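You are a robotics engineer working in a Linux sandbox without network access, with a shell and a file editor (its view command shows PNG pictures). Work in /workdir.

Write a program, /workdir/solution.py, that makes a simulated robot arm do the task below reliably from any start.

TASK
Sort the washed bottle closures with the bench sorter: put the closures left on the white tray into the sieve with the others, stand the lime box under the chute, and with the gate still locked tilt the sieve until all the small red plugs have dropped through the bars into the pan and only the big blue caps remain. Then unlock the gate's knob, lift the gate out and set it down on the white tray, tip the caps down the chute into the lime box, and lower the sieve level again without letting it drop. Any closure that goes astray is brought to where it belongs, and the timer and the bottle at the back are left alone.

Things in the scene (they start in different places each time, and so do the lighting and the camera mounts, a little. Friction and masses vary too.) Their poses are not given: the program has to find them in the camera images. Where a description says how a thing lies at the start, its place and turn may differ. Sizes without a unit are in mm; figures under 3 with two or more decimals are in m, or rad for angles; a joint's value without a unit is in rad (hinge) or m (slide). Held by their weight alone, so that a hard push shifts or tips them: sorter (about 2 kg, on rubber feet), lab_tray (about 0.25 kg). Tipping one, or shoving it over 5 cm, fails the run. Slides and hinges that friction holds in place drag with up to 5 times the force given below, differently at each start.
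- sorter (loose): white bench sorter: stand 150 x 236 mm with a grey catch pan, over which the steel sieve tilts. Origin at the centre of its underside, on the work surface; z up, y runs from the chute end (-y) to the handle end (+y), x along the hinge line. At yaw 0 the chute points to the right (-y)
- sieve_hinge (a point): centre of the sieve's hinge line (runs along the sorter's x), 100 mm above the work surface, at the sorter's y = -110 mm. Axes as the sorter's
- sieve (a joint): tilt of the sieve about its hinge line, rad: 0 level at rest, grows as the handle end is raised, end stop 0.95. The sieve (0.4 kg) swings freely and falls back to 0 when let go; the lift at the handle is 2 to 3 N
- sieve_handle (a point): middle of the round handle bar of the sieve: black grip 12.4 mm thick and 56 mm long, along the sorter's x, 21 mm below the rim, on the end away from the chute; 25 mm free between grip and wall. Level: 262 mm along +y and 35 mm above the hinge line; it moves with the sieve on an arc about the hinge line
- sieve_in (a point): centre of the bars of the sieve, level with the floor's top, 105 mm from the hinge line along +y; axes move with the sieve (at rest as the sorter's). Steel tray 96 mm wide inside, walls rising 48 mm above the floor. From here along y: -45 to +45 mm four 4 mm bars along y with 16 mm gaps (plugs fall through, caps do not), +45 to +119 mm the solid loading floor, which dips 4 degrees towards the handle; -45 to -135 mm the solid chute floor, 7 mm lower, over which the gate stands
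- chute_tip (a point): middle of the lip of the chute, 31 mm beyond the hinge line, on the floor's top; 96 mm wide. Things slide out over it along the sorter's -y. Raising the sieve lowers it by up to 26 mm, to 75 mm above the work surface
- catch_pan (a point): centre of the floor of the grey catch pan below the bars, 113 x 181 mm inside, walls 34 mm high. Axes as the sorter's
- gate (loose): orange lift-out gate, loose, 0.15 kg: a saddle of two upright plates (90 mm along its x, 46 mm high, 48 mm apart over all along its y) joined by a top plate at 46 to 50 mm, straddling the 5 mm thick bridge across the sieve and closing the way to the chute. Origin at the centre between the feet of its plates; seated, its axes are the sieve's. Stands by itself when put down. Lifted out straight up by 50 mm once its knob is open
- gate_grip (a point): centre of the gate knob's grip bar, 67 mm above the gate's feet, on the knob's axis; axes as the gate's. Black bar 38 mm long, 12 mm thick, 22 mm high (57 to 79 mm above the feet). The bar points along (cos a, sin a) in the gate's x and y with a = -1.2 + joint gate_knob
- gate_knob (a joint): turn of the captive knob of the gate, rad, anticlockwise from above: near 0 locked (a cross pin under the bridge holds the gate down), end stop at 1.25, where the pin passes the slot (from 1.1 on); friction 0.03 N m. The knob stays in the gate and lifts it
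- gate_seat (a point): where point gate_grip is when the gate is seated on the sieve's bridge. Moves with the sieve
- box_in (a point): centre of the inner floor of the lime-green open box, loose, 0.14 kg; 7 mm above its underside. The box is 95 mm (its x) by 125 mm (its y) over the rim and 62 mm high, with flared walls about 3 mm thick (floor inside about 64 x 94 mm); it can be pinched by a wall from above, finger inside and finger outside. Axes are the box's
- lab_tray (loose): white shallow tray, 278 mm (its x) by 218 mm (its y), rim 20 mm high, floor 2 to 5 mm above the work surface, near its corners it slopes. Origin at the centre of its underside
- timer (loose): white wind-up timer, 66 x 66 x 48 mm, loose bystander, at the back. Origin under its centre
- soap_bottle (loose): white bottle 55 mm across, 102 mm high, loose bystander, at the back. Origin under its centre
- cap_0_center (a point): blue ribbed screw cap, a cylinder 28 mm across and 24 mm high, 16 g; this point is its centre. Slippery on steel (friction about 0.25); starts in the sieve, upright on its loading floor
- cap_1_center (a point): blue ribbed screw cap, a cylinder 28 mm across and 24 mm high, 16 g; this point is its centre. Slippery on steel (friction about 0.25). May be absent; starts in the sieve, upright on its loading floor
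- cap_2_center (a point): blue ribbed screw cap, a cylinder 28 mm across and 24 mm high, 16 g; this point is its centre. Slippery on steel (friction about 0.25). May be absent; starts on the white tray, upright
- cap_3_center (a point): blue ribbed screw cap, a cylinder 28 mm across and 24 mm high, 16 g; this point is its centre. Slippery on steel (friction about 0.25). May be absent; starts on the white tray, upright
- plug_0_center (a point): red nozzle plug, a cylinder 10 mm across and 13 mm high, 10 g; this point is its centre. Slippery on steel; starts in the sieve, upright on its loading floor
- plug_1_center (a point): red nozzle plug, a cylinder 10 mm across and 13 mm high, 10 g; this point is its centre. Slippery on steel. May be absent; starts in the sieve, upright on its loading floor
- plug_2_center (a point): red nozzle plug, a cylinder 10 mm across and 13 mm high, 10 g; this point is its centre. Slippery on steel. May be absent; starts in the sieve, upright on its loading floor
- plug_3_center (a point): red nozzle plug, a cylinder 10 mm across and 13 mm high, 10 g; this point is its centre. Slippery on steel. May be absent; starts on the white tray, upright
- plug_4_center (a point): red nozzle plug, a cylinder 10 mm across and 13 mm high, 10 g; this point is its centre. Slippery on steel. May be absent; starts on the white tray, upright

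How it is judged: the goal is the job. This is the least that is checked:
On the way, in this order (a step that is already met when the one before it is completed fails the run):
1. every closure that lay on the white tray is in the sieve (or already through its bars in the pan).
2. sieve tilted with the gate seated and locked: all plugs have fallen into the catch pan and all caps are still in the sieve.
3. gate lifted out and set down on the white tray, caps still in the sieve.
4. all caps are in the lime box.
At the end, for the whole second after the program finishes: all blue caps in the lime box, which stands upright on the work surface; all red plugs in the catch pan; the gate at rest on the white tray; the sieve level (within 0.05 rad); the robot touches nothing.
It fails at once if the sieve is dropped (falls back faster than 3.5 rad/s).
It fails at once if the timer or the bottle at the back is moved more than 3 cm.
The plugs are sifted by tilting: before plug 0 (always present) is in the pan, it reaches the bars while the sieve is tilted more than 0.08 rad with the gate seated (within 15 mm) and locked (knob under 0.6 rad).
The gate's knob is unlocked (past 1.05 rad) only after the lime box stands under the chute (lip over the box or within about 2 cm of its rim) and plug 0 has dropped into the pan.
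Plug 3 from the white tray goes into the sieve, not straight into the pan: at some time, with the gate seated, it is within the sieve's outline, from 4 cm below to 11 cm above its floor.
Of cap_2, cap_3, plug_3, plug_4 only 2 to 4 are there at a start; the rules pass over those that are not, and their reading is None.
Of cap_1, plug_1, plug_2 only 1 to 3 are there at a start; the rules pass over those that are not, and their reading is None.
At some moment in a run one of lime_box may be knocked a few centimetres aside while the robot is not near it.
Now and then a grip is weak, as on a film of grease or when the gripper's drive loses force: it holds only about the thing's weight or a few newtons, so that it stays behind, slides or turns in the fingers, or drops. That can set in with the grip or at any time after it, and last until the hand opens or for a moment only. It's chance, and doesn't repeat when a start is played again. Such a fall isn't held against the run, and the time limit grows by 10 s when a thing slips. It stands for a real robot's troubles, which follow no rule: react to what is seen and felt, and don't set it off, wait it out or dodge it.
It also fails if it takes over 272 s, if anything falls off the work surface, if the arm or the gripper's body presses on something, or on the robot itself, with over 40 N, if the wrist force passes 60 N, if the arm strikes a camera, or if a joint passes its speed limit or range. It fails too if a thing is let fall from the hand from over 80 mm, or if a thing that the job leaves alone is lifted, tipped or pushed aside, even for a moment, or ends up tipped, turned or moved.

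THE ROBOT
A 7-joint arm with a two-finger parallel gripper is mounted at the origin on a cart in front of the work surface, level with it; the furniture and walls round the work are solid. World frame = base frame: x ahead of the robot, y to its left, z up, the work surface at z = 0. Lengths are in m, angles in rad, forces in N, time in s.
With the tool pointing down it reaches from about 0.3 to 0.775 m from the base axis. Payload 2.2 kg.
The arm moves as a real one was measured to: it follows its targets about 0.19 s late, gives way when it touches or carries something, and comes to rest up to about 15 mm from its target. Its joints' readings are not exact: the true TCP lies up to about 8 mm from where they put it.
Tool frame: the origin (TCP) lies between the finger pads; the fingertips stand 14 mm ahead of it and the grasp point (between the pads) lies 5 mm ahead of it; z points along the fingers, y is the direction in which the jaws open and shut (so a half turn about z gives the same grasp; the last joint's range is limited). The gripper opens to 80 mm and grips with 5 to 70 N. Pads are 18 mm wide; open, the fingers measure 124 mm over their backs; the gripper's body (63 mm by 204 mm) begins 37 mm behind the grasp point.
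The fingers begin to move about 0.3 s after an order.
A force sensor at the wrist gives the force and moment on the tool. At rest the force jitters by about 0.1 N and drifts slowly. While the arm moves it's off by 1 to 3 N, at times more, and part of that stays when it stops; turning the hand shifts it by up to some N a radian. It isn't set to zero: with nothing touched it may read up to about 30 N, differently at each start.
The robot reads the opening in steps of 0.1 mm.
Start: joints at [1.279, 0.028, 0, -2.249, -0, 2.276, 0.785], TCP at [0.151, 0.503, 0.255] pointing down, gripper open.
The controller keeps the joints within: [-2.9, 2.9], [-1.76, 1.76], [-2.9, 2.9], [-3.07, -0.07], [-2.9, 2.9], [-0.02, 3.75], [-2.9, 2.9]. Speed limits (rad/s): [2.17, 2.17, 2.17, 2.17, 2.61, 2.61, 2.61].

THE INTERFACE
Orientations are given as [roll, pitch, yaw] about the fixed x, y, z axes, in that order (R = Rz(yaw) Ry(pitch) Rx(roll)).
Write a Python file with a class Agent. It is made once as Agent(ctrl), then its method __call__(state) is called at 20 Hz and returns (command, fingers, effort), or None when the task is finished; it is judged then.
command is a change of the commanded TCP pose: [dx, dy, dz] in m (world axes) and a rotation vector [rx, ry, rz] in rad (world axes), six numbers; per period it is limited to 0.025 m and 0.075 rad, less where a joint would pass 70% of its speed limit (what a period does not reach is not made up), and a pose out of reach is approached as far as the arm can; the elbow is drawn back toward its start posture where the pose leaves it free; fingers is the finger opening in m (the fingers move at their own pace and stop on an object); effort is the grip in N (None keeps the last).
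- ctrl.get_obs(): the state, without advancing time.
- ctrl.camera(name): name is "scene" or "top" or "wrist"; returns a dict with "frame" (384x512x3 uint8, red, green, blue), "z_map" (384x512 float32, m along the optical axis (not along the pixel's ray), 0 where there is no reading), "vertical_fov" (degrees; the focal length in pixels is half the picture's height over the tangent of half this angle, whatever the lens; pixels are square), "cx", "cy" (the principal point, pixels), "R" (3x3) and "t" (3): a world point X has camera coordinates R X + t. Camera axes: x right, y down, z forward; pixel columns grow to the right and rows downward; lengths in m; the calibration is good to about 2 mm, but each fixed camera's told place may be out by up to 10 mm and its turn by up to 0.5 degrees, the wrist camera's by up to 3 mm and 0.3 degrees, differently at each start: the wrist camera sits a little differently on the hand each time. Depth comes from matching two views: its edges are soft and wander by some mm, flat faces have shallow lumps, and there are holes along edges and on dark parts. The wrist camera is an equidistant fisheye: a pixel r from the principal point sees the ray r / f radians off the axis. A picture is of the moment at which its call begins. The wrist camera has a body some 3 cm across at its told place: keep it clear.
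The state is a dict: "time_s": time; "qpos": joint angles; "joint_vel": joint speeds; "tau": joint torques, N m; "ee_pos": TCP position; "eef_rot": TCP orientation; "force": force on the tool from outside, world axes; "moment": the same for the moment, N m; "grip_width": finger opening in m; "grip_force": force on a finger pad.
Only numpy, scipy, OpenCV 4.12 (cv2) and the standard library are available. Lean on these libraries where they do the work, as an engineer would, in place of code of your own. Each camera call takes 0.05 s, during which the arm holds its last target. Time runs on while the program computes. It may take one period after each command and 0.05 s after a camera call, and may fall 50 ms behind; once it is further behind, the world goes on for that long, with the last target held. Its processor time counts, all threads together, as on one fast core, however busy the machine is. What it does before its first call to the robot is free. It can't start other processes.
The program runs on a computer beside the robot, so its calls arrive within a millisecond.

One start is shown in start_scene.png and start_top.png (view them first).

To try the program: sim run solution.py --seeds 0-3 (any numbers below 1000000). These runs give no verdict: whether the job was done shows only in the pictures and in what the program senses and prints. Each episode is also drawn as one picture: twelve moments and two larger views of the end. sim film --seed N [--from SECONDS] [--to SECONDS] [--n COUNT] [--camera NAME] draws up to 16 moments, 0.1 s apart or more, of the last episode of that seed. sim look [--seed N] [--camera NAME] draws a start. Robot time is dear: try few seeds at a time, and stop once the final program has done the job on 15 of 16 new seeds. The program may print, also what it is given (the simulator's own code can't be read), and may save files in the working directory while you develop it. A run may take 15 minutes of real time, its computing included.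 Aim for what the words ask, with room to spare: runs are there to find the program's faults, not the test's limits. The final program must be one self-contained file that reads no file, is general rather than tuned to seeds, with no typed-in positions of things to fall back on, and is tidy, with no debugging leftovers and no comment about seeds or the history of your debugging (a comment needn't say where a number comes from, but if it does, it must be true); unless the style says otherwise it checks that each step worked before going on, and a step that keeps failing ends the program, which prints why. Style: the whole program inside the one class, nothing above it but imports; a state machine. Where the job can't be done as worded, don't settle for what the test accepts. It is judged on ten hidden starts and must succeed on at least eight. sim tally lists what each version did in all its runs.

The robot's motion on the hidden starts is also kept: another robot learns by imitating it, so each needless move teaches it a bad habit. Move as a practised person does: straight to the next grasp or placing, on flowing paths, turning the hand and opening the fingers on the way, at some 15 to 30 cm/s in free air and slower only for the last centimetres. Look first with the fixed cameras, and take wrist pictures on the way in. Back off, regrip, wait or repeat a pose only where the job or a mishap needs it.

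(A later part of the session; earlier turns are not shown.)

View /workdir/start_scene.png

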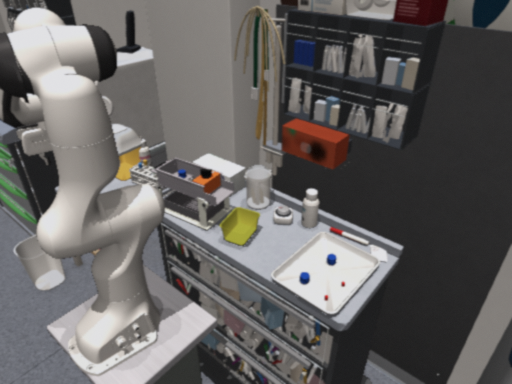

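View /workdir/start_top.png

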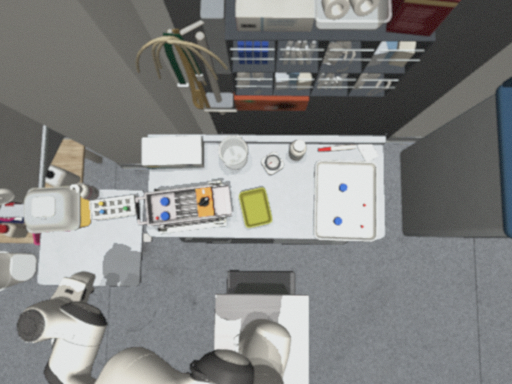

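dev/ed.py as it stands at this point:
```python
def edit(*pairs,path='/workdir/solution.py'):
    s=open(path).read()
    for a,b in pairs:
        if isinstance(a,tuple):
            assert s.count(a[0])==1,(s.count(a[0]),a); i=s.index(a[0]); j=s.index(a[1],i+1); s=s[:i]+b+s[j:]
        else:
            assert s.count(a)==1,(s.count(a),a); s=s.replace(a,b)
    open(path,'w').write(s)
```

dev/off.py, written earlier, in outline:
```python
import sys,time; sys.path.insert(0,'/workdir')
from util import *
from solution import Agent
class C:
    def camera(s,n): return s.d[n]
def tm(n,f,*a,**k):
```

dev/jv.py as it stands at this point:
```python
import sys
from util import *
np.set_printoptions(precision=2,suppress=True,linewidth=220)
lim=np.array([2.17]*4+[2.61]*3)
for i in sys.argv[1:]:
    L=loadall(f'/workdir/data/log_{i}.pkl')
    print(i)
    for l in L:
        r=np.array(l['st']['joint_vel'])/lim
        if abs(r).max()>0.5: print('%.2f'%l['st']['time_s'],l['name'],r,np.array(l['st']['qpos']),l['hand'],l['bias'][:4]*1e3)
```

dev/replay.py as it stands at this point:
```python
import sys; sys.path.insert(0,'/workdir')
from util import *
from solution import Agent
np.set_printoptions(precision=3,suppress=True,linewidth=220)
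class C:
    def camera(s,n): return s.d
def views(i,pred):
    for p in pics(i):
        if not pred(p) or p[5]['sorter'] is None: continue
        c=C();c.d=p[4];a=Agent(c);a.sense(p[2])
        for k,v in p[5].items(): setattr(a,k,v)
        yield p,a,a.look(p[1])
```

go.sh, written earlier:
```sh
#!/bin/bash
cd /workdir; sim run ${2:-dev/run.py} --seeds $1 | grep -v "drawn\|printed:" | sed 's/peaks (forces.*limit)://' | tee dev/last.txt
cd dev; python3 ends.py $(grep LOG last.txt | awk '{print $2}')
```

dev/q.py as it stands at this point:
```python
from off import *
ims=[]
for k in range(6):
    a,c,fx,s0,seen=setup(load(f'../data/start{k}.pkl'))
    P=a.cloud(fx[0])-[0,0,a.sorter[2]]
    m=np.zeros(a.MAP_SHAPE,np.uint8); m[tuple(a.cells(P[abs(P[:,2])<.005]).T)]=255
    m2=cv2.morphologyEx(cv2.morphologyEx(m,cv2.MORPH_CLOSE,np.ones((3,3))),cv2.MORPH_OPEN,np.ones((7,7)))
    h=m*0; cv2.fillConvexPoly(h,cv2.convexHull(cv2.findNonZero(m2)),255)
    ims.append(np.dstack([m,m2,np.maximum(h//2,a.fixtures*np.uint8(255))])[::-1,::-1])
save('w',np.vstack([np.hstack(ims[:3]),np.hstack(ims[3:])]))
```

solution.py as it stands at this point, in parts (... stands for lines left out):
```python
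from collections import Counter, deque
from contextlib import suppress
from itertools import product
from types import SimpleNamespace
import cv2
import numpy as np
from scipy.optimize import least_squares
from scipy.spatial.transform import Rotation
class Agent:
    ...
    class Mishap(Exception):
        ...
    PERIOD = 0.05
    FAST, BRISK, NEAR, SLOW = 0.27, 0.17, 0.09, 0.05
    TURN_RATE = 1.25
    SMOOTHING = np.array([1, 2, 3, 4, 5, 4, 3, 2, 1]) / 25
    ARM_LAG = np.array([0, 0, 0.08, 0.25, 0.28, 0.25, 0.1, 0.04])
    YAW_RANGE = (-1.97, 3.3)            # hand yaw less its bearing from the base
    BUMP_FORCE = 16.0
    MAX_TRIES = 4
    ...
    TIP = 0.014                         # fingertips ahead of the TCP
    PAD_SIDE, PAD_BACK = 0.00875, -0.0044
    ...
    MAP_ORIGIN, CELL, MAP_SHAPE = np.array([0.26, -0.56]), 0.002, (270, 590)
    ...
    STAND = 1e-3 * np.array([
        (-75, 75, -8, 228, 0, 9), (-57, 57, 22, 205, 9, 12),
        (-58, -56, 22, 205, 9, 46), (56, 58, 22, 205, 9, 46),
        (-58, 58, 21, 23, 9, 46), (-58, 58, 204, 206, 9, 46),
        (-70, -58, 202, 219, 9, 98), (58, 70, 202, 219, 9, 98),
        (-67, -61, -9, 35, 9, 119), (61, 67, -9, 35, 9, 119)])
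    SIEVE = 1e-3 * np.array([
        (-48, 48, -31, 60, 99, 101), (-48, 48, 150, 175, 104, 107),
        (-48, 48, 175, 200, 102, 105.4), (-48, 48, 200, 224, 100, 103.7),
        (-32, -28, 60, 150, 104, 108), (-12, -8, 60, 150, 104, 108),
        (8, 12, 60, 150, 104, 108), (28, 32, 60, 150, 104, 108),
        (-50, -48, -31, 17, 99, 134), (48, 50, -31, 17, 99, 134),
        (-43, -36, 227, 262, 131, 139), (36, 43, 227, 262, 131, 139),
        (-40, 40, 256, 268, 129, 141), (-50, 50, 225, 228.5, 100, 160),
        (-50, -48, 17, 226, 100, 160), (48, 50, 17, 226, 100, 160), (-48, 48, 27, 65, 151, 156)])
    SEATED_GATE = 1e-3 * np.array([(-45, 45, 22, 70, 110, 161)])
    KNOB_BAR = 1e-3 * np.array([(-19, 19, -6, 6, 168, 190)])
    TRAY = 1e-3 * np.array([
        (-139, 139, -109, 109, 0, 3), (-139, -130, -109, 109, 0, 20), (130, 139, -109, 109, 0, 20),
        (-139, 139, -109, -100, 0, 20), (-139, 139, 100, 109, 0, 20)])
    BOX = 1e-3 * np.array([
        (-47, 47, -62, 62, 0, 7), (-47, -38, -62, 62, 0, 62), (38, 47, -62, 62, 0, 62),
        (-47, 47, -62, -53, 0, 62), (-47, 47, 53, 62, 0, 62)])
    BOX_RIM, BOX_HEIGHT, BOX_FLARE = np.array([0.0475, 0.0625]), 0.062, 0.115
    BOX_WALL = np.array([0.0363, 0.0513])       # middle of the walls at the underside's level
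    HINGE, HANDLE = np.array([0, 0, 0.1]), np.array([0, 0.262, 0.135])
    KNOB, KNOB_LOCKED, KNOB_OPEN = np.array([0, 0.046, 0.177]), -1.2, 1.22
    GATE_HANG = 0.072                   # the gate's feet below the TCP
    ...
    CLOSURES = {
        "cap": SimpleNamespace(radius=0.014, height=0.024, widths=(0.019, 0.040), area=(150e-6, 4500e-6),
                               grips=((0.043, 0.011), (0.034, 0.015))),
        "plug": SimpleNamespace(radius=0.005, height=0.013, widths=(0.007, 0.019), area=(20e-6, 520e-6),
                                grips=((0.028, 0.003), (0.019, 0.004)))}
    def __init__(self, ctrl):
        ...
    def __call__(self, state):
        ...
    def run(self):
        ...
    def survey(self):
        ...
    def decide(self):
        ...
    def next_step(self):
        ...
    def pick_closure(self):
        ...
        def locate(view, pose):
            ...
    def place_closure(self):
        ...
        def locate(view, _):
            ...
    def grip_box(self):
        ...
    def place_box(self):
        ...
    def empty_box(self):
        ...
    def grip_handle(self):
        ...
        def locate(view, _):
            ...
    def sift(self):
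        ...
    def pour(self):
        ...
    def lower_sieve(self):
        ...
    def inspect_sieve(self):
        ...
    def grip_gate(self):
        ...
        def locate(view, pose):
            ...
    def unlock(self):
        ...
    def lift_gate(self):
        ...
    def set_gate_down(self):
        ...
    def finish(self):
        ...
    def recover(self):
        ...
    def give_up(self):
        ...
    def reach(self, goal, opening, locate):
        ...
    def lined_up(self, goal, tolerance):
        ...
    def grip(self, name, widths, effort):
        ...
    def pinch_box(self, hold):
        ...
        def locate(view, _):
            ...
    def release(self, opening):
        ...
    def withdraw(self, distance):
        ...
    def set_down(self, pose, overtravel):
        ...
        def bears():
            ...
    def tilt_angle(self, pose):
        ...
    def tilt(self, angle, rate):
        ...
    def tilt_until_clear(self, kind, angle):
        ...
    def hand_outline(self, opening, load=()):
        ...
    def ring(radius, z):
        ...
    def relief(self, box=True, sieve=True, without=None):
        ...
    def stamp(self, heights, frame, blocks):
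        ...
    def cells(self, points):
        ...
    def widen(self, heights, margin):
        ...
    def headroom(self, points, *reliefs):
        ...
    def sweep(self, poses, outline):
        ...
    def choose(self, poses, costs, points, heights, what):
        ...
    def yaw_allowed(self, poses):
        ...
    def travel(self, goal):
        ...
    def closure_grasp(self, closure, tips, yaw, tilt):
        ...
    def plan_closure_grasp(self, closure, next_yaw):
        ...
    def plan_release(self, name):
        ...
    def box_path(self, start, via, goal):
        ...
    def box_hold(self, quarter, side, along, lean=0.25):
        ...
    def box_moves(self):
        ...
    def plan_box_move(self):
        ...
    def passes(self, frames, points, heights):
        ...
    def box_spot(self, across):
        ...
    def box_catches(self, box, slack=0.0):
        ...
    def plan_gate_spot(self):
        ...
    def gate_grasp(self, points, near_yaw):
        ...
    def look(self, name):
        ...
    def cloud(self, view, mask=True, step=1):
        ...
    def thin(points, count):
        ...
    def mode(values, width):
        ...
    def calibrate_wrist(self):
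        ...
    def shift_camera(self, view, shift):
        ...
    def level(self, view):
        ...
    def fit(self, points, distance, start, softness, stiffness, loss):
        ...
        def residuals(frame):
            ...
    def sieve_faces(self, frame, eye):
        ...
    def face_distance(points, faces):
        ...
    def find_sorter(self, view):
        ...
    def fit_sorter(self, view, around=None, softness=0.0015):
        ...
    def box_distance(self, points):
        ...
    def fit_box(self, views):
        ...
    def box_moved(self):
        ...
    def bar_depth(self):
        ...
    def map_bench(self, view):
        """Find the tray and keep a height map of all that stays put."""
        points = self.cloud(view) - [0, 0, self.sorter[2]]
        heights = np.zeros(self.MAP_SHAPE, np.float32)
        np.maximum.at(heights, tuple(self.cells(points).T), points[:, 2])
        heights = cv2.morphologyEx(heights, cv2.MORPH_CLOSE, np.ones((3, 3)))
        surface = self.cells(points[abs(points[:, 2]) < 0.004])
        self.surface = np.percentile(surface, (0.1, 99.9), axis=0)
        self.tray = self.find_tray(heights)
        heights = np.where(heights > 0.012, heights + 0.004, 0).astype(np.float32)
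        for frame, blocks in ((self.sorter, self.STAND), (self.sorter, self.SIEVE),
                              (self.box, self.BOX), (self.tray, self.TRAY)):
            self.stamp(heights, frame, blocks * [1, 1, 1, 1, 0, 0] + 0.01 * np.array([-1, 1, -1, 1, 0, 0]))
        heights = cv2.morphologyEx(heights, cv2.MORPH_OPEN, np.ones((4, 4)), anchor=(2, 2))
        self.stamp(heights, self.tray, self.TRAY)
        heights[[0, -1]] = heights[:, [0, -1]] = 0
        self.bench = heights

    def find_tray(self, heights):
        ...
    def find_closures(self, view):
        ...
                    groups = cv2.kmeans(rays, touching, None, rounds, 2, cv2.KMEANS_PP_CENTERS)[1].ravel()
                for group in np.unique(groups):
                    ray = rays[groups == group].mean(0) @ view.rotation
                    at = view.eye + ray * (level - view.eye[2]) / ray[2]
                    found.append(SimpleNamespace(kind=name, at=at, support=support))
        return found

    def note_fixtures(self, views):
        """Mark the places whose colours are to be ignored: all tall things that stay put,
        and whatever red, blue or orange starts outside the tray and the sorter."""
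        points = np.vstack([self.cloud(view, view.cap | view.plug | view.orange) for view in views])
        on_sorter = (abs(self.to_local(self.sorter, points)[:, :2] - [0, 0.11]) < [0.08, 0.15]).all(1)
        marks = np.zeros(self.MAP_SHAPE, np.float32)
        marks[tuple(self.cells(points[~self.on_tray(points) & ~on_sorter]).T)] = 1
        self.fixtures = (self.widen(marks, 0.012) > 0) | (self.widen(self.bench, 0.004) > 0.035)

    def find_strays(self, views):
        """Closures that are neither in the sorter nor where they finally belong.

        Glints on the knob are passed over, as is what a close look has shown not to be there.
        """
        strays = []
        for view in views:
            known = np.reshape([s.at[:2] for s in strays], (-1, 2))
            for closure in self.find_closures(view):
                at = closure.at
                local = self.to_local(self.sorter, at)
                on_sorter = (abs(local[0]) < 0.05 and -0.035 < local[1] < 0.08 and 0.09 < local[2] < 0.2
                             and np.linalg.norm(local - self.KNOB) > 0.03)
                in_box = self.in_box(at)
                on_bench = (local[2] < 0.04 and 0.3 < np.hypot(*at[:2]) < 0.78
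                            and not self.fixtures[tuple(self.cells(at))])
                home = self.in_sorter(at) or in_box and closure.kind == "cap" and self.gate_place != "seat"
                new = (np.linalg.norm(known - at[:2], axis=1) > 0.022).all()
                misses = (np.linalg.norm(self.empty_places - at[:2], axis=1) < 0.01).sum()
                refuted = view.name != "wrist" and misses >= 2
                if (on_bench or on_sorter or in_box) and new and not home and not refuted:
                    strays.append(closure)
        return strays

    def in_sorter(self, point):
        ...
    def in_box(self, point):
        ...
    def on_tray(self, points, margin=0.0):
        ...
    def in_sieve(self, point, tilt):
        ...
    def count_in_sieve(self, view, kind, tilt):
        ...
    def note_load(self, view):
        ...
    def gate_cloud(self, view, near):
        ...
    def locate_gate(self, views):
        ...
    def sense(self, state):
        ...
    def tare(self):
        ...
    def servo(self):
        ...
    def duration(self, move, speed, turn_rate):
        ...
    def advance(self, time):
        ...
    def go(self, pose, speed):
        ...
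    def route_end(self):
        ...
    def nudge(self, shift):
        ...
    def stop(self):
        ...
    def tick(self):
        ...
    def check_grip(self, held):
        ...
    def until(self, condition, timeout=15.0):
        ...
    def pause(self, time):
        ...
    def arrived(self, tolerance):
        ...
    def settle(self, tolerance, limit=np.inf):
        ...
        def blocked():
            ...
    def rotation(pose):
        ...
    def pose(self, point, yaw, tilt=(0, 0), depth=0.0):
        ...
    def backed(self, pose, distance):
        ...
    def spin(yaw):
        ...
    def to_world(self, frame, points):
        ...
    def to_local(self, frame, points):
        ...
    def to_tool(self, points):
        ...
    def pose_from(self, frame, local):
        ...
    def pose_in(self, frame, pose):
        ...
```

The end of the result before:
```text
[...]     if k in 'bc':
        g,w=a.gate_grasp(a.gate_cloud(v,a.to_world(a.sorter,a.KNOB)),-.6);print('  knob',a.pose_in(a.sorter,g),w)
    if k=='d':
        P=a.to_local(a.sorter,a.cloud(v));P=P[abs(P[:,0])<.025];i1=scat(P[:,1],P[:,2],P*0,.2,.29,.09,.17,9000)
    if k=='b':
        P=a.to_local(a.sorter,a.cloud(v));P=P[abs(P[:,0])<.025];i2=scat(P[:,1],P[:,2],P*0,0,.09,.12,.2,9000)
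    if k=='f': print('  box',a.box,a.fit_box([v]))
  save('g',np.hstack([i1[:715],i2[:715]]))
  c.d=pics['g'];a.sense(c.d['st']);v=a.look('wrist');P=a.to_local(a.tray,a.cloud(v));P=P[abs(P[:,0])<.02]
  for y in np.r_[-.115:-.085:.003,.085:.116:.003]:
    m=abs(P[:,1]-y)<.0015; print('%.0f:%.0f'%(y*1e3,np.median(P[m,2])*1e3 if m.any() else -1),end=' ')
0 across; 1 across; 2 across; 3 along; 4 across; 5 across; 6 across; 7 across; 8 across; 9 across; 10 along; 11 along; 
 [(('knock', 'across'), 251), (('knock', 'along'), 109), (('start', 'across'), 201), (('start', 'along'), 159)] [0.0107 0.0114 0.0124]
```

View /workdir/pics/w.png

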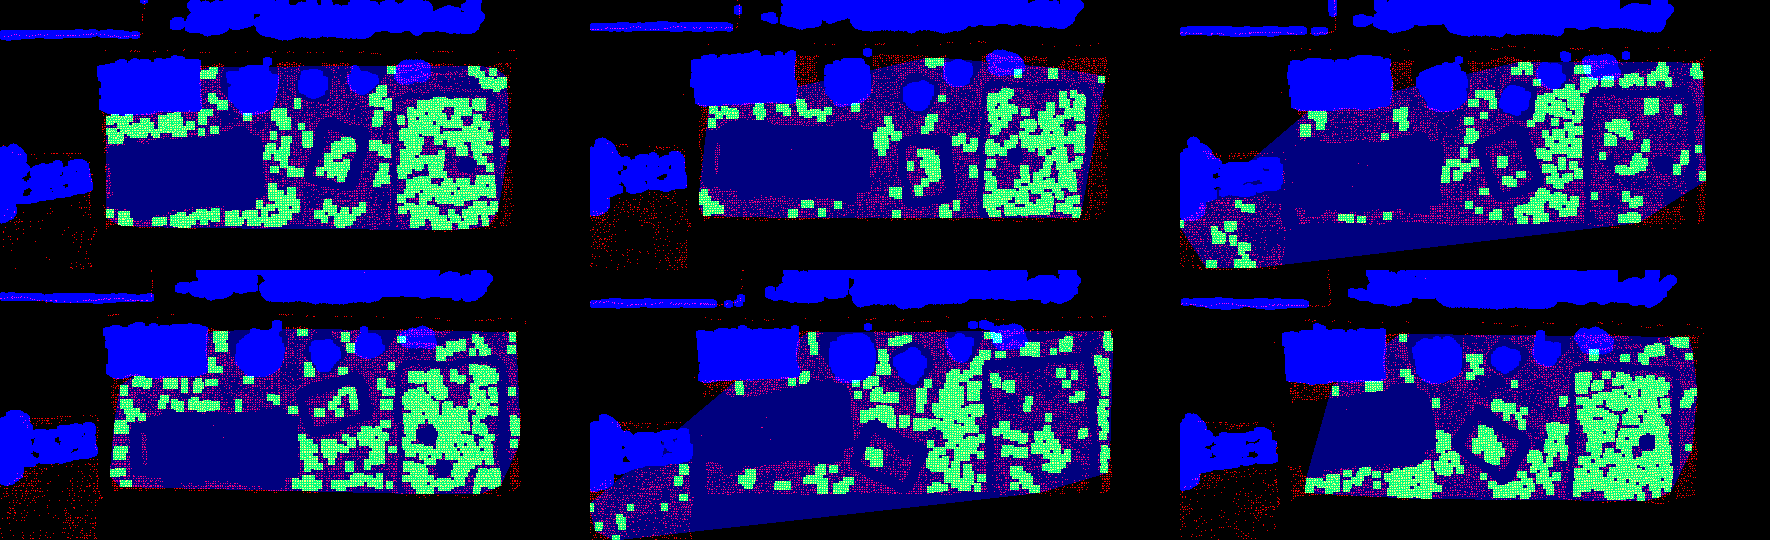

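```bash
cd /workdir/dev; python3 - <<'E'
from ed import edit
edit(
("""        surface = self.cells(points[abs(points[:, 2]) < 0.004])
        self.surface = np.percentile(surface, (0.1, 99.9), axis=0)
""",""),
(("    def note_fixtures","    def find_strays"),'''    def note_fixtures(self, views):
        """Mark the places whose colours are to be ignored: all that is off the bench, all tall things
        that stay put, and whatever red, blue or orange starts outside the tray and the sorter."""
        def near(points):
            marks = np.zeros(self.MAP_SHAPE, np.float32)
            marks[tuple(self.cells(points).T)] = 1
            return self.widen(marks, 0.012) > 0

        points = np.vstack([self.cloud(view, view.cap | view.plug | view.orange) for view in views])
        on_sorter = (abs(self.to_local(self.sorter, points)[:, :2] - [0, 0.11]) < [0.08, 0.15]).all(1)
        self.fixtures = (~near(self.cloud(views[0])) | (self.widen(self.bench, 0.004) > 0.035)
                         | near(points[~self.on_tray(points) & ~on_sorter]))
        self.fixtures[[0, -1]] = self.fixtures[:, [0, -1]] = True

'''),
("""                on_bench = (local[2] < 0.04 and 0.3 < np.hypot(*at[:2]) < 0.78
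                            and not self.fixtures[tuple(self.cells(at))])
""","""                on_bench = local[2] < 0.04 and not self.fixtures[tuple(self.cells(at))]
"""),
)
E
cat > q.py <<'E'
from off import *
ims=[]
for k in range(6):
    a,c,fx,s0,seen=setup(load(f'../data/start{k}.pkl')); print(len(a.strays))
    ims.append((a.fixtures*np.uint8(255))[::-1,::-1])
save('w',np.vstack([np.hstack(ims[:3]),np.hstack(ims[3:])]))
E
OPENBLAS_NUM_THREADS=1 python3 q.py; ./go.sh 101,13;  for id in $(grep LOG last.txt | awk '{print $2}'); do python3 jv.py $id | cut -c1-190; done
```

View /workdir/pics/w.png

```text
3
2
4
4
3
2
seed 101: ran (79.5 s, 0.05 s of it while the program computed)
   {'wrist_N': 7.43, 'joint_speed': 0.67}
    LOG 30381_3155
    39.0 s, grip_handle: the box has moved from under the chute
    Done: the sieve is empty and level, the gate is on the tray, and no closure is seen astray.
    survey@0.0 pick_closure@2.5 place_closure@6.2 pick_closure@10.9 place_closure@15.1 pick_closure@19.6 place_closure@24.4 grip_box@29.4 place_box@33.3 grip_handle@36.9 recover@39.0 grip_box@41.0 place_box@45.6 grip_handle@48.4 sift@52.2 lower_sieve@55.0 inspect_sieve@57.4 grip_gate@58.5 unlock@60.9 lift_gate@62.3 set_gate_down@63.3 grip_handle@66.8 pour@71.5 lower_sieve@74.2 inspect_sieve@76.4 finish@77.3
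seed 13: ran (86.86 s, 0.06 s of it while the program computed)
   {'wrist_N': 7.64, 'joint_speed': 0.62}
    LOG 30382_3156
    Done: the sieve is empty and level, the gate is on the tray, and no closure is seen astray.
    survey@0.0 pick_closure@2.5 place_closure@6.2 pick_closure@10.6 place_closure@15.3 pick_closure@20.0 place_closure@24.1 pick_closure@28.6 place_closure@33.3 grip_box@38.3 place_box@42.2 grip_handle@45.5 sift@49.6 lower_sieve@52.4 inspect_sieve@54.7 grip_gate@55.9 grip_box@59.1 place_box@62.2 grip_gate@64.9 unlock@68.2 lift_gate@69.8 set_gate_down@70.8 grip_handle@74.2 pour@78.9 lower_sieve@81.5 inspect_sieve@83.7 finish@84.7
2 run
30381_3155
38.95 grip_handle [ 0.21  0.41 -0.    0.5  -0.19 -0.28 -0.17] [ 0.23  0.16  0.4  -2.18 -0.24  2.26  2.11] [ 0.45  0.3   0.22 -0.54 -0.13 -0.02] [ -1.84   0.25  -4.74 -19.55]
39.00 recover [ 0.21  0.41 -0.    0.52 -0.17 -0.3  -0.2 ] [ 0.26  0.21  0.4  -2.13 -0.26  2.22  2.09] [ 0.45  0.32  0.21 -0.48 -0.15 -0.01] [ -1.19   0.55  -5.39 -17.74]
41.45 grip_box [-0.02 -0.3  -0.12 -0.55  0.08  0.33  0.24] [ 0.66  0.43  0.1  -1.68 -0.23  1.93  1.86] [ 0.48  0.4   0.24 -0.23 -0.25  0.01] [-3.8  -1.05  1.91 -1.48]
41.50 grip_box [-0.03 -0.34 -0.12 -0.59  0.08  0.34  0.25] [ 0.66  0.4   0.08 -1.74 -0.22  1.97  1.89] [ 0.48  0.39  0.24 -0.27 -0.23  0.  ] [-4.45 -1.7   2.41 -2.46]
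41.55 grip_box [-0.05 -0.36 -0.11 -0.61  0.08  0.34  0.26] [ 0.65  0.36  0.07 -1.81 -0.21  2.01  1.93] [ 0.48  0.38  0.24 -0.32 -0.21 -0.  ] [-5.1  -2.35  2.87 -3.74]
41.60 grip_box [-0.06 -0.38 -0.11 -0.62  0.09  0.33  0.25] [ 0.65  0.32  0.06 -1.87 -0.2   2.06  1.96] [ 0.47  0.37  0.24 -0.37 -0.2  -0.01] [-5.75 -3.    3.2  -5.19]
41.65 grip_box [-0.07 -0.39 -0.11 -0.63  0.09  0.32  0.24] [ 0.64  0.28  0.05 -1.94 -0.18  2.1   1.99] [ 0.47  0.35  0.24 -0.42 -0.18 -0.01] [-6.4  -3.65  3.37 -6.66]
41.70 grip_box [-0.07 -0.39 -0.1  -0.63  0.09  0.32  0.24] [ 0.63  0.23  0.04 -2.01 -0.17  2.14  2.02] [ 0.46  0.34  0.23 -0.47 -0.16 -0.01] [-7.05 -4.25  3.42 -8.03]
41.75 grip_box [-0.08 -0.38 -0.1  -0.62  0.09  0.33  0.23] [ 0.62  0.19  0.03 -2.08 -0.16  2.19  2.06] [ 0.46  0.32  0.23 -0.52 -0.15 -0.01] [-7.7  -4.52  3.37 -9.22]
41.80 grip_box [-0.08 -0.37 -0.1  -0.6   0.1   0.33  0.22] [ 0.61  0.15  0.02 -2.14 -0.15  2.23  2.09] [ 0.45  0.31  0.23 -0.58 -0.13 -0.02] [ -8.35  -4.48   3.26 -10.19]
41.85 grip_box [-0.08 -0.35 -0.1  -0.57  0.1   0.32  0.21] [ 0.61  0.11  0.   -2.21 -0.13  2.27  2.11] [ 0.44  0.29  0.23 -0.63 -0.11 -0.02] [ -9.    -4.19   3.14 -10.97]
41.90 grip_box [-0.09 -0.33 -0.09 -0.55  0.1   0.32  0.2 ] [ 0.6   0.07 -0.01 -2.27 -0.12  2.31  2.14] [ 0.44  0.28  0.22 -0.68 -0.09 -0.03] [ -9.65  -3.71   3.04 -11.59]
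41.95 grip_box [-0.09 -0.31 -0.09 -0.52  0.11  0.31  0.19] [ 0.59  0.04 -0.02 -2.33 -0.11  2.35  2.17] [ 0.43  0.27  0.22 -0.73 -0.07 -0.03] [-10.3   -3.09   3.   -12.09]
42.80 grip_box [ 0.35  0.05 -0.4  -0.11  0.51  0.19 -0.35] [ 0.54 -0.26 -0.34 -2.95  0.37  2.86  2.17] [ 0.35  0.08  0.16 -1.53  0.22 -0.13] [ -7.77   4.05   2.93 -11.79]
42.85 grip_box [ 0.46  0.09 -0.46 -0.07  0.59  0.17 -0.41] [ 0.58 -0.26 -0.38 -2.96  0.45  2.88  2.12] [ 0.34  0.08  0.15 -1.56  0.24 -0.13] [ -7.12   3.42   2.28 -13.51]
42.90 grip_box [ 0.53  0.12 -0.48 -0.02  0.63  0.15 -0.44] [ 0.64 -0.24 -0.43 -2.97  0.53  2.9   2.06] [ 0.34  0.07  0.15 -1.58  0.26 -0.14] [ -6.47   2.77   1.63 -15.87]
42.95 grip_box [ 0.56  0.15 -0.45  0.01  0.66  0.13 -0.45] [ 0.7  -0.23 -0.49 -2.97  0.61  2.92  2.01] [ 0.34  0.07  0.14 -1.6   0.27 -0.14] [ -5.82   2.12   0.98 -18.77]
43.00 grip_box [ 0.54  0.18 -0.39  0.04  0.66  0.1  -0.45] [ 0.76 -0.21 -0.53 -2.96  0.7   2.93  1.95] [ 0.34  0.07  0.13 -1.61  0.28 -0.14] [ -5.17   1.47   0.33 -22.02]
43.05 grip_box [ 0.46  0.21 -0.29  0.07  0.62  0.07 -0.41] [ 0.81 -0.19 -0.57 -2.96  0.78  2.95  1.89] [ 0.33  0.07  0.13 -1.62  0.28 -0.14] [ -4.52   0.82  -0.32 -25.27]
43.10 grip_box [ 0.35  0.23 -0.18  0.1   0.56  0.04 -0.37] [ 0.86 -0.17 -0.6  -2.95  0.86  2.95  1.84] [ 0.33  0.07  0.12 -1.63  0.28 -0.14] [ -3.87   0.17  -0.97 -28.52]
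49.00 grip_handle [-0.   -0.29  0.01 -0.09 -0.54 -0.1   0.41] [ 0.26  0.06 -0.07 -2.72  0.9   2.84  1.71] [ 0.4   0.06  0.11 -1.59  0.26 -0.12] [ -7.17  -1.05   6.83 -10.79]
49.05 grip_handle [-0.   -0.29  0.03 -0.07 -0.56 -0.12  0.43] [ 0.26  0.03 -0.07 -2.73  0.83  2.83  1.77] [ 0.4   0.06  0.12 -1.57  0.25 -0.12] [ -7.82  -1.4    6.98 -12.66]
49.10 grip_handle [-0.01 -0.29  0.06 -0.05 -0.55 -0.13  0.43] [ 0.26 -0.   -0.06 -2.74  0.75  2.81  1.82] [ 0.4   0.07  0.13 -1.55  0.25 -0.11] [ -8.47  -1.84   6.96 -14.41]
49.15 grip_handle [-0.02 -0.28  0.1  -0.02 -0.54 -0.14  0.41] [ 0.26 -0.03 -0.06 -2.74  0.68  2.8   1.88] [ 0.4   0.08  0.14 -1.52  0.25 -0.11] [ -9.12  -2.44   6.78 -15.97]
49.20 grip_handle [-0.03 -0.26  0.13 -0.   -0.51 -0.16  0.38] [ 0.26 -0.06 -0.04 -2.74  0.61  2.78  1.93] [ 0.41  0.08  0.15 -1.49  0.24 -0.11] [ -9.77  -3.09   6.47 -17.38]
50.25 grip_handle [ 0.17  0.39  0.02  0.51 -0.16 -0.28 -0.22] [ 0.41  0.19  0.24 -2.14 -0.21  2.23  2.07] [ 0.45  0.31  0.21 -0.51 -0.14 -0.01] [ -0.45  -1.96  -5.05 -12.2 ]
58.10 inspect_sieve [-0.11 -0.41 -0.07 -0.51  0.16  0.25  0.15] [ 0.76  0.35 -0.09 -1.9  -0.1   2.12  1.86] [ 0.48  0.36  0.22 -0.34 -0.16  0.02] [-8.07 -6.87  0.12  5.13]
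58.15 inspect_sieve [-0.12 -0.42 -0.07 -0.51  0.16  0.23  0.15] [ 0.75  0.3  -0.1  -1.95 -0.08  2.15  1.88] [ 0.48  0.35  0.22 -0.39 -0.13  0.02] [-8.72 -7.52 -0.1   4.89]
30382_3156
29.26 pick_closure [-0.12 -0.19 -0.11 -0.17  0.05 -0.02 -0.51] [ 0.45  0.1   0.09 -2.28 -0.03  2.38  2.39] [ 0.45  0.27  0.21 -1.05 -0.01 -0.01] [-6.9  -2.41  5.   -4.68]
29.31 pick_closure [-0.12 -0.19 -0.12 -0.18  0.04 -0.01 -0.53] [ 0.43  0.08  0.07 -2.3  -0.03  2.38  2.32] [ 0.46  0.25  0.22 -1.01 -0.01 -0.01] [-7.55 -2.33  4.87 -4.56]
29.36 pick_closure [-0.12 -0.19 -0.13 -0.19  0.03 -0.01 -0.54] [ 0.42  0.06  0.06 -2.32 -0.02  2.38  2.25] [ 0.46  0.24  0.22 -0.97 -0.01 -0.01] [-8.2  -1.96  4.86 -3.97]
29.41 pick_closure [-0.12 -0.18 -0.13 -0.18  0.03 -0.   -0.54] [ 0.41  0.04  0.05 -2.34 -0.02  2.38  2.18] [ 0.46  0.22  0.22 -0.93 -0.01 -0.  ] [-8.85 -1.32  4.96 -3.03]
29.46 pick_closure [-0.11 -0.17 -0.13 -0.17  0.02  0.   -0.54] [ 0.39  0.02  0.03 -2.36 -0.01  2.38  2.11] [ 0.46  0.21  0.22 -0.89 -0.01 -0.  ] [-9.5  -0.67  5.15 -1.91]
29.51 pick_closure [-0.1  -0.16 -0.13 -0.16  0.01  0.   -0.53] [ 0.38 -0.    0.02 -2.38 -0.01  2.38  2.04] [ 0.46  0.19  0.22 -0.84 -0.01 -0.  ] [-10.15  -0.02   5.37  -0.75]
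29.56 pick_closure [-0.09 -0.14 -0.13 -0.15  0.01  0.   -0.52] [ 0.37 -0.02  0.   -2.39 -0.01  2.38  1.97] [ 0.46  0.18  0.22 -0.8  -0.01 -0.  ] [-10.8    0.63   5.6    0.34]
29.61 pick_closure [-0.08 -0.13 -0.13 -0.14  0.    0.   -0.51] [ 0.36 -0.03 -0.01 -2.41 -0.01  2.38  1.9 ] [ 0.46  0.17  0.23 -0.76 -0.01 -0.  ] [-11.42   1.28   5.79   1.29]
29.66 pick_closure [-0.08 -0.12 -0.13 -0.12  0.    0.   -0.51] [ 0.35 -0.04 -0.02 -2.42 -0.01  2.38  1.84] [ 0.45  0.16  0.23 -0.71 -0.01  0.  ] [-11.87   1.93   5.93   2.07]
29.71 pick_closure [-0.08 -0.1  -0.13 -0.11  0.   -0.   -0.51] [ 0.35 -0.06 -0.04 -2.44 -0.01  2.38  1.77] [ 0.45  0.14  0.23 -0.67 -0.01  0.  ] [-12.15   2.52   6.02   2.69]
29.76 pick_closure [-0.08 -0.09 -0.14 -0.1  -0.   -0.   -0.51] [ 0.34 -0.07 -0.05 -2.45 -0.01  2.38  1.7 ] [ 0.45  0.13  0.23 -0.63 -0.    0.  ] [-12.29   2.98   6.06   3.19]
29.81 pick_closure [-0.09 -0.07 -0.14 -0.09  0.   -0.   -0.51] [ 0.33 -0.08 -0.07 -2.46 -0.01  2.38  1.64] [ 0.45  0.12  0.23 -0.58 -0.    0.01] [-12.29   3.34   6.05   3.62]
29.86 pick_closure [-0.09 -0.05 -0.14 -0.08  0.   -0.   -0.51] [ 0.32 -0.08 -0.08 -2.47 -0.01  2.38  1.57] [ 0.45  0.11  0.23 -0.54 -0.    0.01] [-12.14   3.64   6.     4.01]
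29.91 pick_closure [-0.1  -0.03 -0.15 -0.07  0.   -0.   -0.52] [ 0.31 -0.09 -0.1  -2.48 -0.01  2.38  1.5 ] [ 0.45  0.1   0.22 -0.5  -0.    0.01] [-11.85   3.92   5.9    4.39]
29.96 pick_closure [-0.1  -0.01 -0.15 -0.07  0.    0.02 -0.52] [ 0.3  -0.09 -0.11 -2.48 -0.01  2.38  1.43] [ 0.45  0.08  0.22 -0.46  0.    0.02] [-11.41   4.2    5.75   4.8 ]
30.01 pick_closure [-0.11  0.   -0.14 -0.07 -0.    0.06 -0.52] [ 0.29 -0.09 -0.13 -2.49 -0.01  2.38  1.37] [ 0.45  0.07  0.22 -0.42  0.    0.02] [-10.89   4.48   5.54   5.22]
30.06 pick_closure [-0.11  0.   -0.14 -0.08  0.    0.08 -0.52] [ 0.27 -0.09 -0.15 -2.5  -0.01  2.39  1.3 ] [ 0.45  0.06  0.22 -0.38  0.    0.02] [-10.31   4.77   5.22   5.66]
30.11 pick_closure [-0.11  0.01 -0.14 -0.08  0.    0.1  -0.52] [ 0.26 -0.09 -0.16 -2.51 -0.01  2.4   1.23] [ 0.45  0.05  0.21 -0.34  0.01  0.02] [-9.67  5.05  4.76  6.08]
30.16 pick_closure [-0.12  0.03 -0.13 -0.07 -0.    0.11 -0.52] [ 0.25 -0.09 -0.18 -2.51 -0.01  2.42  1.16] [ 0.45  0.04  0.21 -0.29  0.01  0.01] [-9.02  5.31  4.19  6.46]
30.21 pick_closure [-0.12  0.05 -0.13 -0.05  0.    0.11 -0.52] [ 0.24 -0.08 -0.19 -2.52 -0.01  2.43  1.09] [ 0.45  0.02  0.21 -0.25  0.01  0.01] [-8.37  5.54  3.54  6.77]
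30.26 pick_closure [-0.12  0.07 -0.12 -0.03  0.    0.11 -0.52] [ 0.22 -0.08 -0.2  -2.53 -0.01  2.45  1.03] [ 0.45  0.01  0.2  -0.21  0.01  0.01] [-7.72  5.73  2.89  6.97]
30.31 pick_closure [-0.13  0.1  -0.11 -0.02  0.    0.1  -0.52] [ 0.21 -0.07 -0.22 -2.53 -0.01  2.46  0.96] [ 0.45 -0.    0.2  -0.17  0.01  0.  ] [-7.07  5.87  2.24  7.03]
30.36 pick_closure [-0.13  0.11 -0.1   0.    0.    0.1  -0.52] [ 0.2  -0.06 -0.23 -2.53 -0.01  2.47  0.89] [ 0.45 -0.01  0.2  -0.13  0.01  0.  ] [-6.42  5.95  1.59  6.91]
30.41 pick_closure [-0.14  0.13 -0.1  -0.    0.01  0.11 -0.53] [ 0.18 -0.04 -0.24 -2.53 -0.01  2.48  0.82] [ 0.46 -0.02  0.19 -0.08  0.    0.  ] [-5.77  5.99  1.01  6.62]
30.46 pick_closure [-0.15  0.13 -0.09  0.    0.03  0.11 -0.54] [ 0.17 -0.03 -0.25 -2.53 -0.01  2.5   0.75] [ 0.46 -0.04  0.19 -0.04  0.    0.  ] [-5.12  5.96  0.56  6.23]
30.51 pick_closure [-0.15  0.14 -0.08  0.02  0.05  0.1  -0.55] [ 0.15 -0.01 -0.26 -2.53 -0.    2.51  0.68] [ 0.46 -0.05  0.18 -0.    0.    0.  ] [-4.47  5.85  0.25  5.78]
30.56 pick_closure [-0.17  0.15 -0.06  0.04  0.06  0.08 -0.56] [ 0.13  0.   -0.26 -2.53  0.01  2.52  0.61] [ 0.46 -0.06  0.18  0.04  0.    0.  ] [-3.82  5.66  0.05  5.33]
30.61 pick_closure [-0.18  0.16 -0.05  0.06  0.07  0.07 -0.56] [ 0.11  0.02 -0.27 -2.52  0.01  2.53  0.54] [ 0.46 -0.07  0.17  0.08  0.    0.  ] [-3.17  5.41 -0.06  4.89]
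30.66 pick_closure [-0.19  0.17 -0.04  0.09  0.08  0.06 -0.57] [ 0.1   0.04 -0.28 -2.51  0.02  2.54  0.46] [ 0.46 -0.08  0.17  0.12  0.    0.  ] [-2.52  5.11 -0.16  4.49]
30.71 pick_closure [-0.2   0.18 -0.03  0.11  0.08  0.05 -0.57] [ 0.07  0.06 -0.28 -2.5   0.03  2.55  0.39] [ 0.46 -0.1   0.16  0.16  0.    0.  ] [-1.87  4.79 -0.29  4.13]
30.76 pick_closure [-0.21  0.18 -0.01  0.12  0.08  0.04 -0.57] [ 0.05  0.08 -0.28 -2.49  0.04  2.56  0.31] [ 0.46 -0.11  0.16  0.21  0.    0.  ] [-1.22  4.46 -0.47  3.82]
30.81 pick_closure [-0.22  0.19  0.    0.13  0.08  0.04 -0.57] [ 0.03  0.1  -0.28 -2.47  0.05  2.56  0.24] [ 0.46 -0.12  0.16  0.25  0.    0.  ] [-0.57  4.13 -0.72  3.55]
30.86 pick_closure [-0.22  0.2  -0.    0.14  0.08  0.03 -0.57] [ 0.    0.12 -0.28 -2.46  0.06  2.57  0.17] [ 0.46 -0.13  0.15  0.29  0.    0.  ] [ 0.08  3.84 -1.05  3.33]
30.91 pick_closure [-0.23  0.2   0.    0.15  0.07  0.03 -0.56] [-0.02  0.14 -0.28 -2.44  0.07  2.57  0.09] [ 0.46 -0.15  0.15  0.33  0.    0.  ] [ 0.73  3.62 -1.44  3.18]
30.96 pick_closure [-0.23  0.21  0.01  0.16  0.07  0.03 -0.56] [-0.05  0.16 -0.28 -2.43  0.08  2.57  0.02] [ 0.46 -0.16  0.15  0.37  0.    0.  ] [ 1.37  3.49 -1.88  3.1 ]
31.01 pick_closure [-0.25  0.21  0.03  0.17  0.06  0.03 -0.55] [-0.07  0.18 -0.28 -2.41  0.09  2.58 -0.05] [ 0.46 -0.17  0.14  0.42  0.    0.  ] [ 1.98  3.45 -2.34  3.1 ]
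31.06 pick_closure [-0.26  0.22  0.05  0.18  0.06  0.02 -0.54] [-0.1   0.21 -0.27 -2.39  0.1   2.58 -0.13] [ 0.47 -0.19  0.14  0.46 -0.    0.01] [ 2.57  3.47 -2.8   3.12]
31.11 pick_closure [-0.27  0.22  0.07  0.19  0.05  0.02 -0.53] [-0.13  0.23 -0.27 -2.37  0.11  2.58 -0.2 ] [ 0.47 -0.2   0.13  0.5  -0.    0.01] [ 3.13  3.51 -3.24  3.16]
31.16 pick_closure [-0.28  0.23  0.09  0.2   0.04  0.01 -0.52] [-0.16  0.25 -0.26 -2.35  0.11  2.58 -0.26] [ 0.47 -0.21  0.13  0.54 -0.    0.01] [ 3.66  3.54 -3.65  3.17]
31.21 pick_closure [-0.28  0.23  0.1   0.21  0.03  0.01 -0.51] [-0.19  0.28 -0.25 -2.32  0.12  2.59 -0.33] [ 0.47 -0.23  0.12  0.59 -0.    0.01] [ 4.15  3.52 -4.02  3.14]
60.31 grip_box [ 0.1   0.11 -0.16 -0.04  0.55  0.1  -0.46] [ 0.35 -0.12 -0.31 -2.82  0.51  2.78  1.94] [ 0.39  0.02  0.15 -1.58  0.21 -0.11] [-6.25  1.19  3.94  9.12]
60.36 grip_box [ 0.11  0.14 -0.15 -0.    0.61  0.08 -0.5 ] [ 0.36 -0.11 -0.32 -2.82  0.58  2.79  1.88] [ 0.38  0.01  0.14 -1.6   0.23 -0.12] [-5.6   0.54  3.29  7.57]
60.41 grip_box [ 0.09  0.17 -0.1   0.01  0.61  0.09 -0.5 ] [ 0.37 -0.09 -0.34 -2.82  0.66  2.81  1.81] [ 0.38  0.01  0.13 -1.61  0.24 -0.13] [-4.95 -0.11  2.64  5.88]
60.46 grip_box [ 0.06  0.19 -0.04  0.02  0.57  0.08 -0.46] [ 0.38 -0.07 -0.34 -2.82  0.74  2.82  1.75] [ 0.38  0.01  0.13 -1.63  0.25 -0.13] [-4.3  -0.76  1.99  4.06]
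65.56 grip_gate [-0.02 -0.25  0.   -0.07 -0.54 -0.13  0.48] [ 0.13  0.03  0.03 -2.78  0.89  2.89  1.69] [ 0.39  0.03  0.11 -1.61  0.22 -0.14] [-7.12  1.1   6.29 -8.69]
65.61 grip_gate [-0.02 -0.25  0.01 -0.05 -0.55 -0.15  0.49] [ 0.13  0.    0.03 -2.79  0.82  2.88  1.76] [ 0.39  0.04  0.12 -1.6   0.22 -0.13] [ -7.77   0.79   6.2  -10.07]
65.66 grip_gate [-0.04 -0.25  0.05 -0.02 -0.54 -0.17  0.48] [ 0.12 -0.02  0.03 -2.79  0.75  2.85  1.82] [ 0.39  0.04  0.12 -1.59  0.22 -0.13] [ -8.42   0.37   5.98 -11.39]
65.71 grip_gate [-0.06 -0.24  0.09  0.   -0.52 -0.18  0.47] [ 0.12 -0.05  0.04 -2.79  0.68  2.83  1.88] [ 0.39  0.05  0.13 -1.58  0.21 -0.12] [ -9.07  -0.16   5.67 -12.6 ]
```

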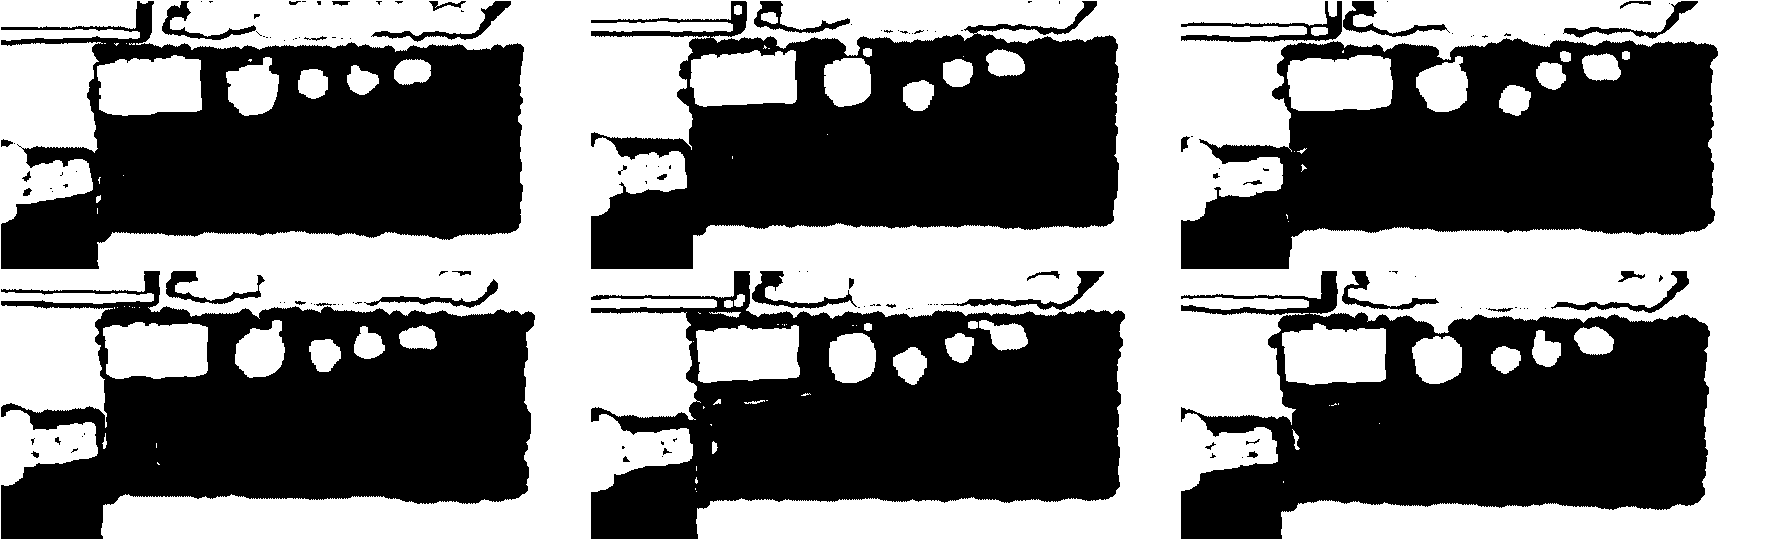

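```bash
cd /workdir/dev; cat > q.py <<'E'
from replay import *
for p,a,v in views('30382_3156',lambda p:45<p[2]['time_s']<59.3):
    b=a.fit_box([v]); print('%.2f'%p[2]['time_s'],p[3],p[1],b if b is not a.box else None,a.box_spot(True)[:2],a.hand[:3])
E
OPENBLAS_NUM_THREADS=1 python3 q.py
```

```text
45.21 decide wrist [ 0.436  0.055  0.002 -1.656] [0.436 0.056] [0.379 0.041 0.056]
45.31 decide top [ 0.449  0.028  0.001 -0.122] [0.436 0.056] [0.379 0.041 0.056]
45.41 decide scene [ 0.437  0.052  0.006 -1.643] [0.436 0.056] [0.379 0.041 0.056]
47.56 grip_handle wrist None [0.436 0.056] [0.43  0.297 0.216]
47.56 grip_handle scene [ 0.436  0.053  0.003 -1.631] [0.436 0.056] [0.43  0.297 0.216]
48.11 grip_handle wrist None [0.438 0.056] [0.462 0.389 0.185]
48.11 grip_handle scene [ 0.436  0.052  0.008 -1.633] [0.438 0.056] [0.462 0.389 0.185]
49.56 grip_handle wrist None [0.437 0.056] [0.464 0.381 0.138]
52.36 sift wrist None [0.437 0.056] [0.46  0.325 0.269]
52.36 sift scene [ 0.437  0.052  0.004 -1.619] [0.437 0.056] [0.46  0.325 0.269]
54.36 decide wrist None [0.437 0.056] [0.465 0.383 0.14 ]
54.46 decide top [ 0.437  0.048  0.001 -1.64 ] [0.437 0.056] [0.465 0.384 0.141]
54.56 decide scene [ 0.437  0.052  0.004 -1.676] [0.437 0.056] [0.466 0.384 0.142]
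55.86 inspect_sieve wrist None [0.437 0.056] [0.434 0.247 0.242]
56.01 grip_gate wrist None [0.437 0.056] [0.433 0.227 0.241]
56.51 grip_gate wrist [ 0.449  0.019  0.003 -1.667] [0.438 0.053] [0.446 0.159 0.234]
58.11 grip_gate wrist [ 0.449  0.02   0.003 -1.667] [0.439 0.053] [0.447 0.16  0.186]
58.11 grip_gate scene [ 0.449  0.016  0.009 -1.641] [0.439 0.053] [0.447 0.16  0.186]
58.81 decide wrist [ 0.449  0.02   0.003 -1.666] [0.439 0.053] [0.447 0.16  0.186]
58.91 decide top [ 0.449  0.016  0.001 -1.595] [0.439 0.053] [0.447 0.16  0.186]
59.01 decide scene [ 0.45   0.016  0.005 -1.631] [0.439 0.053] [0.447 0.16  0.186]
```

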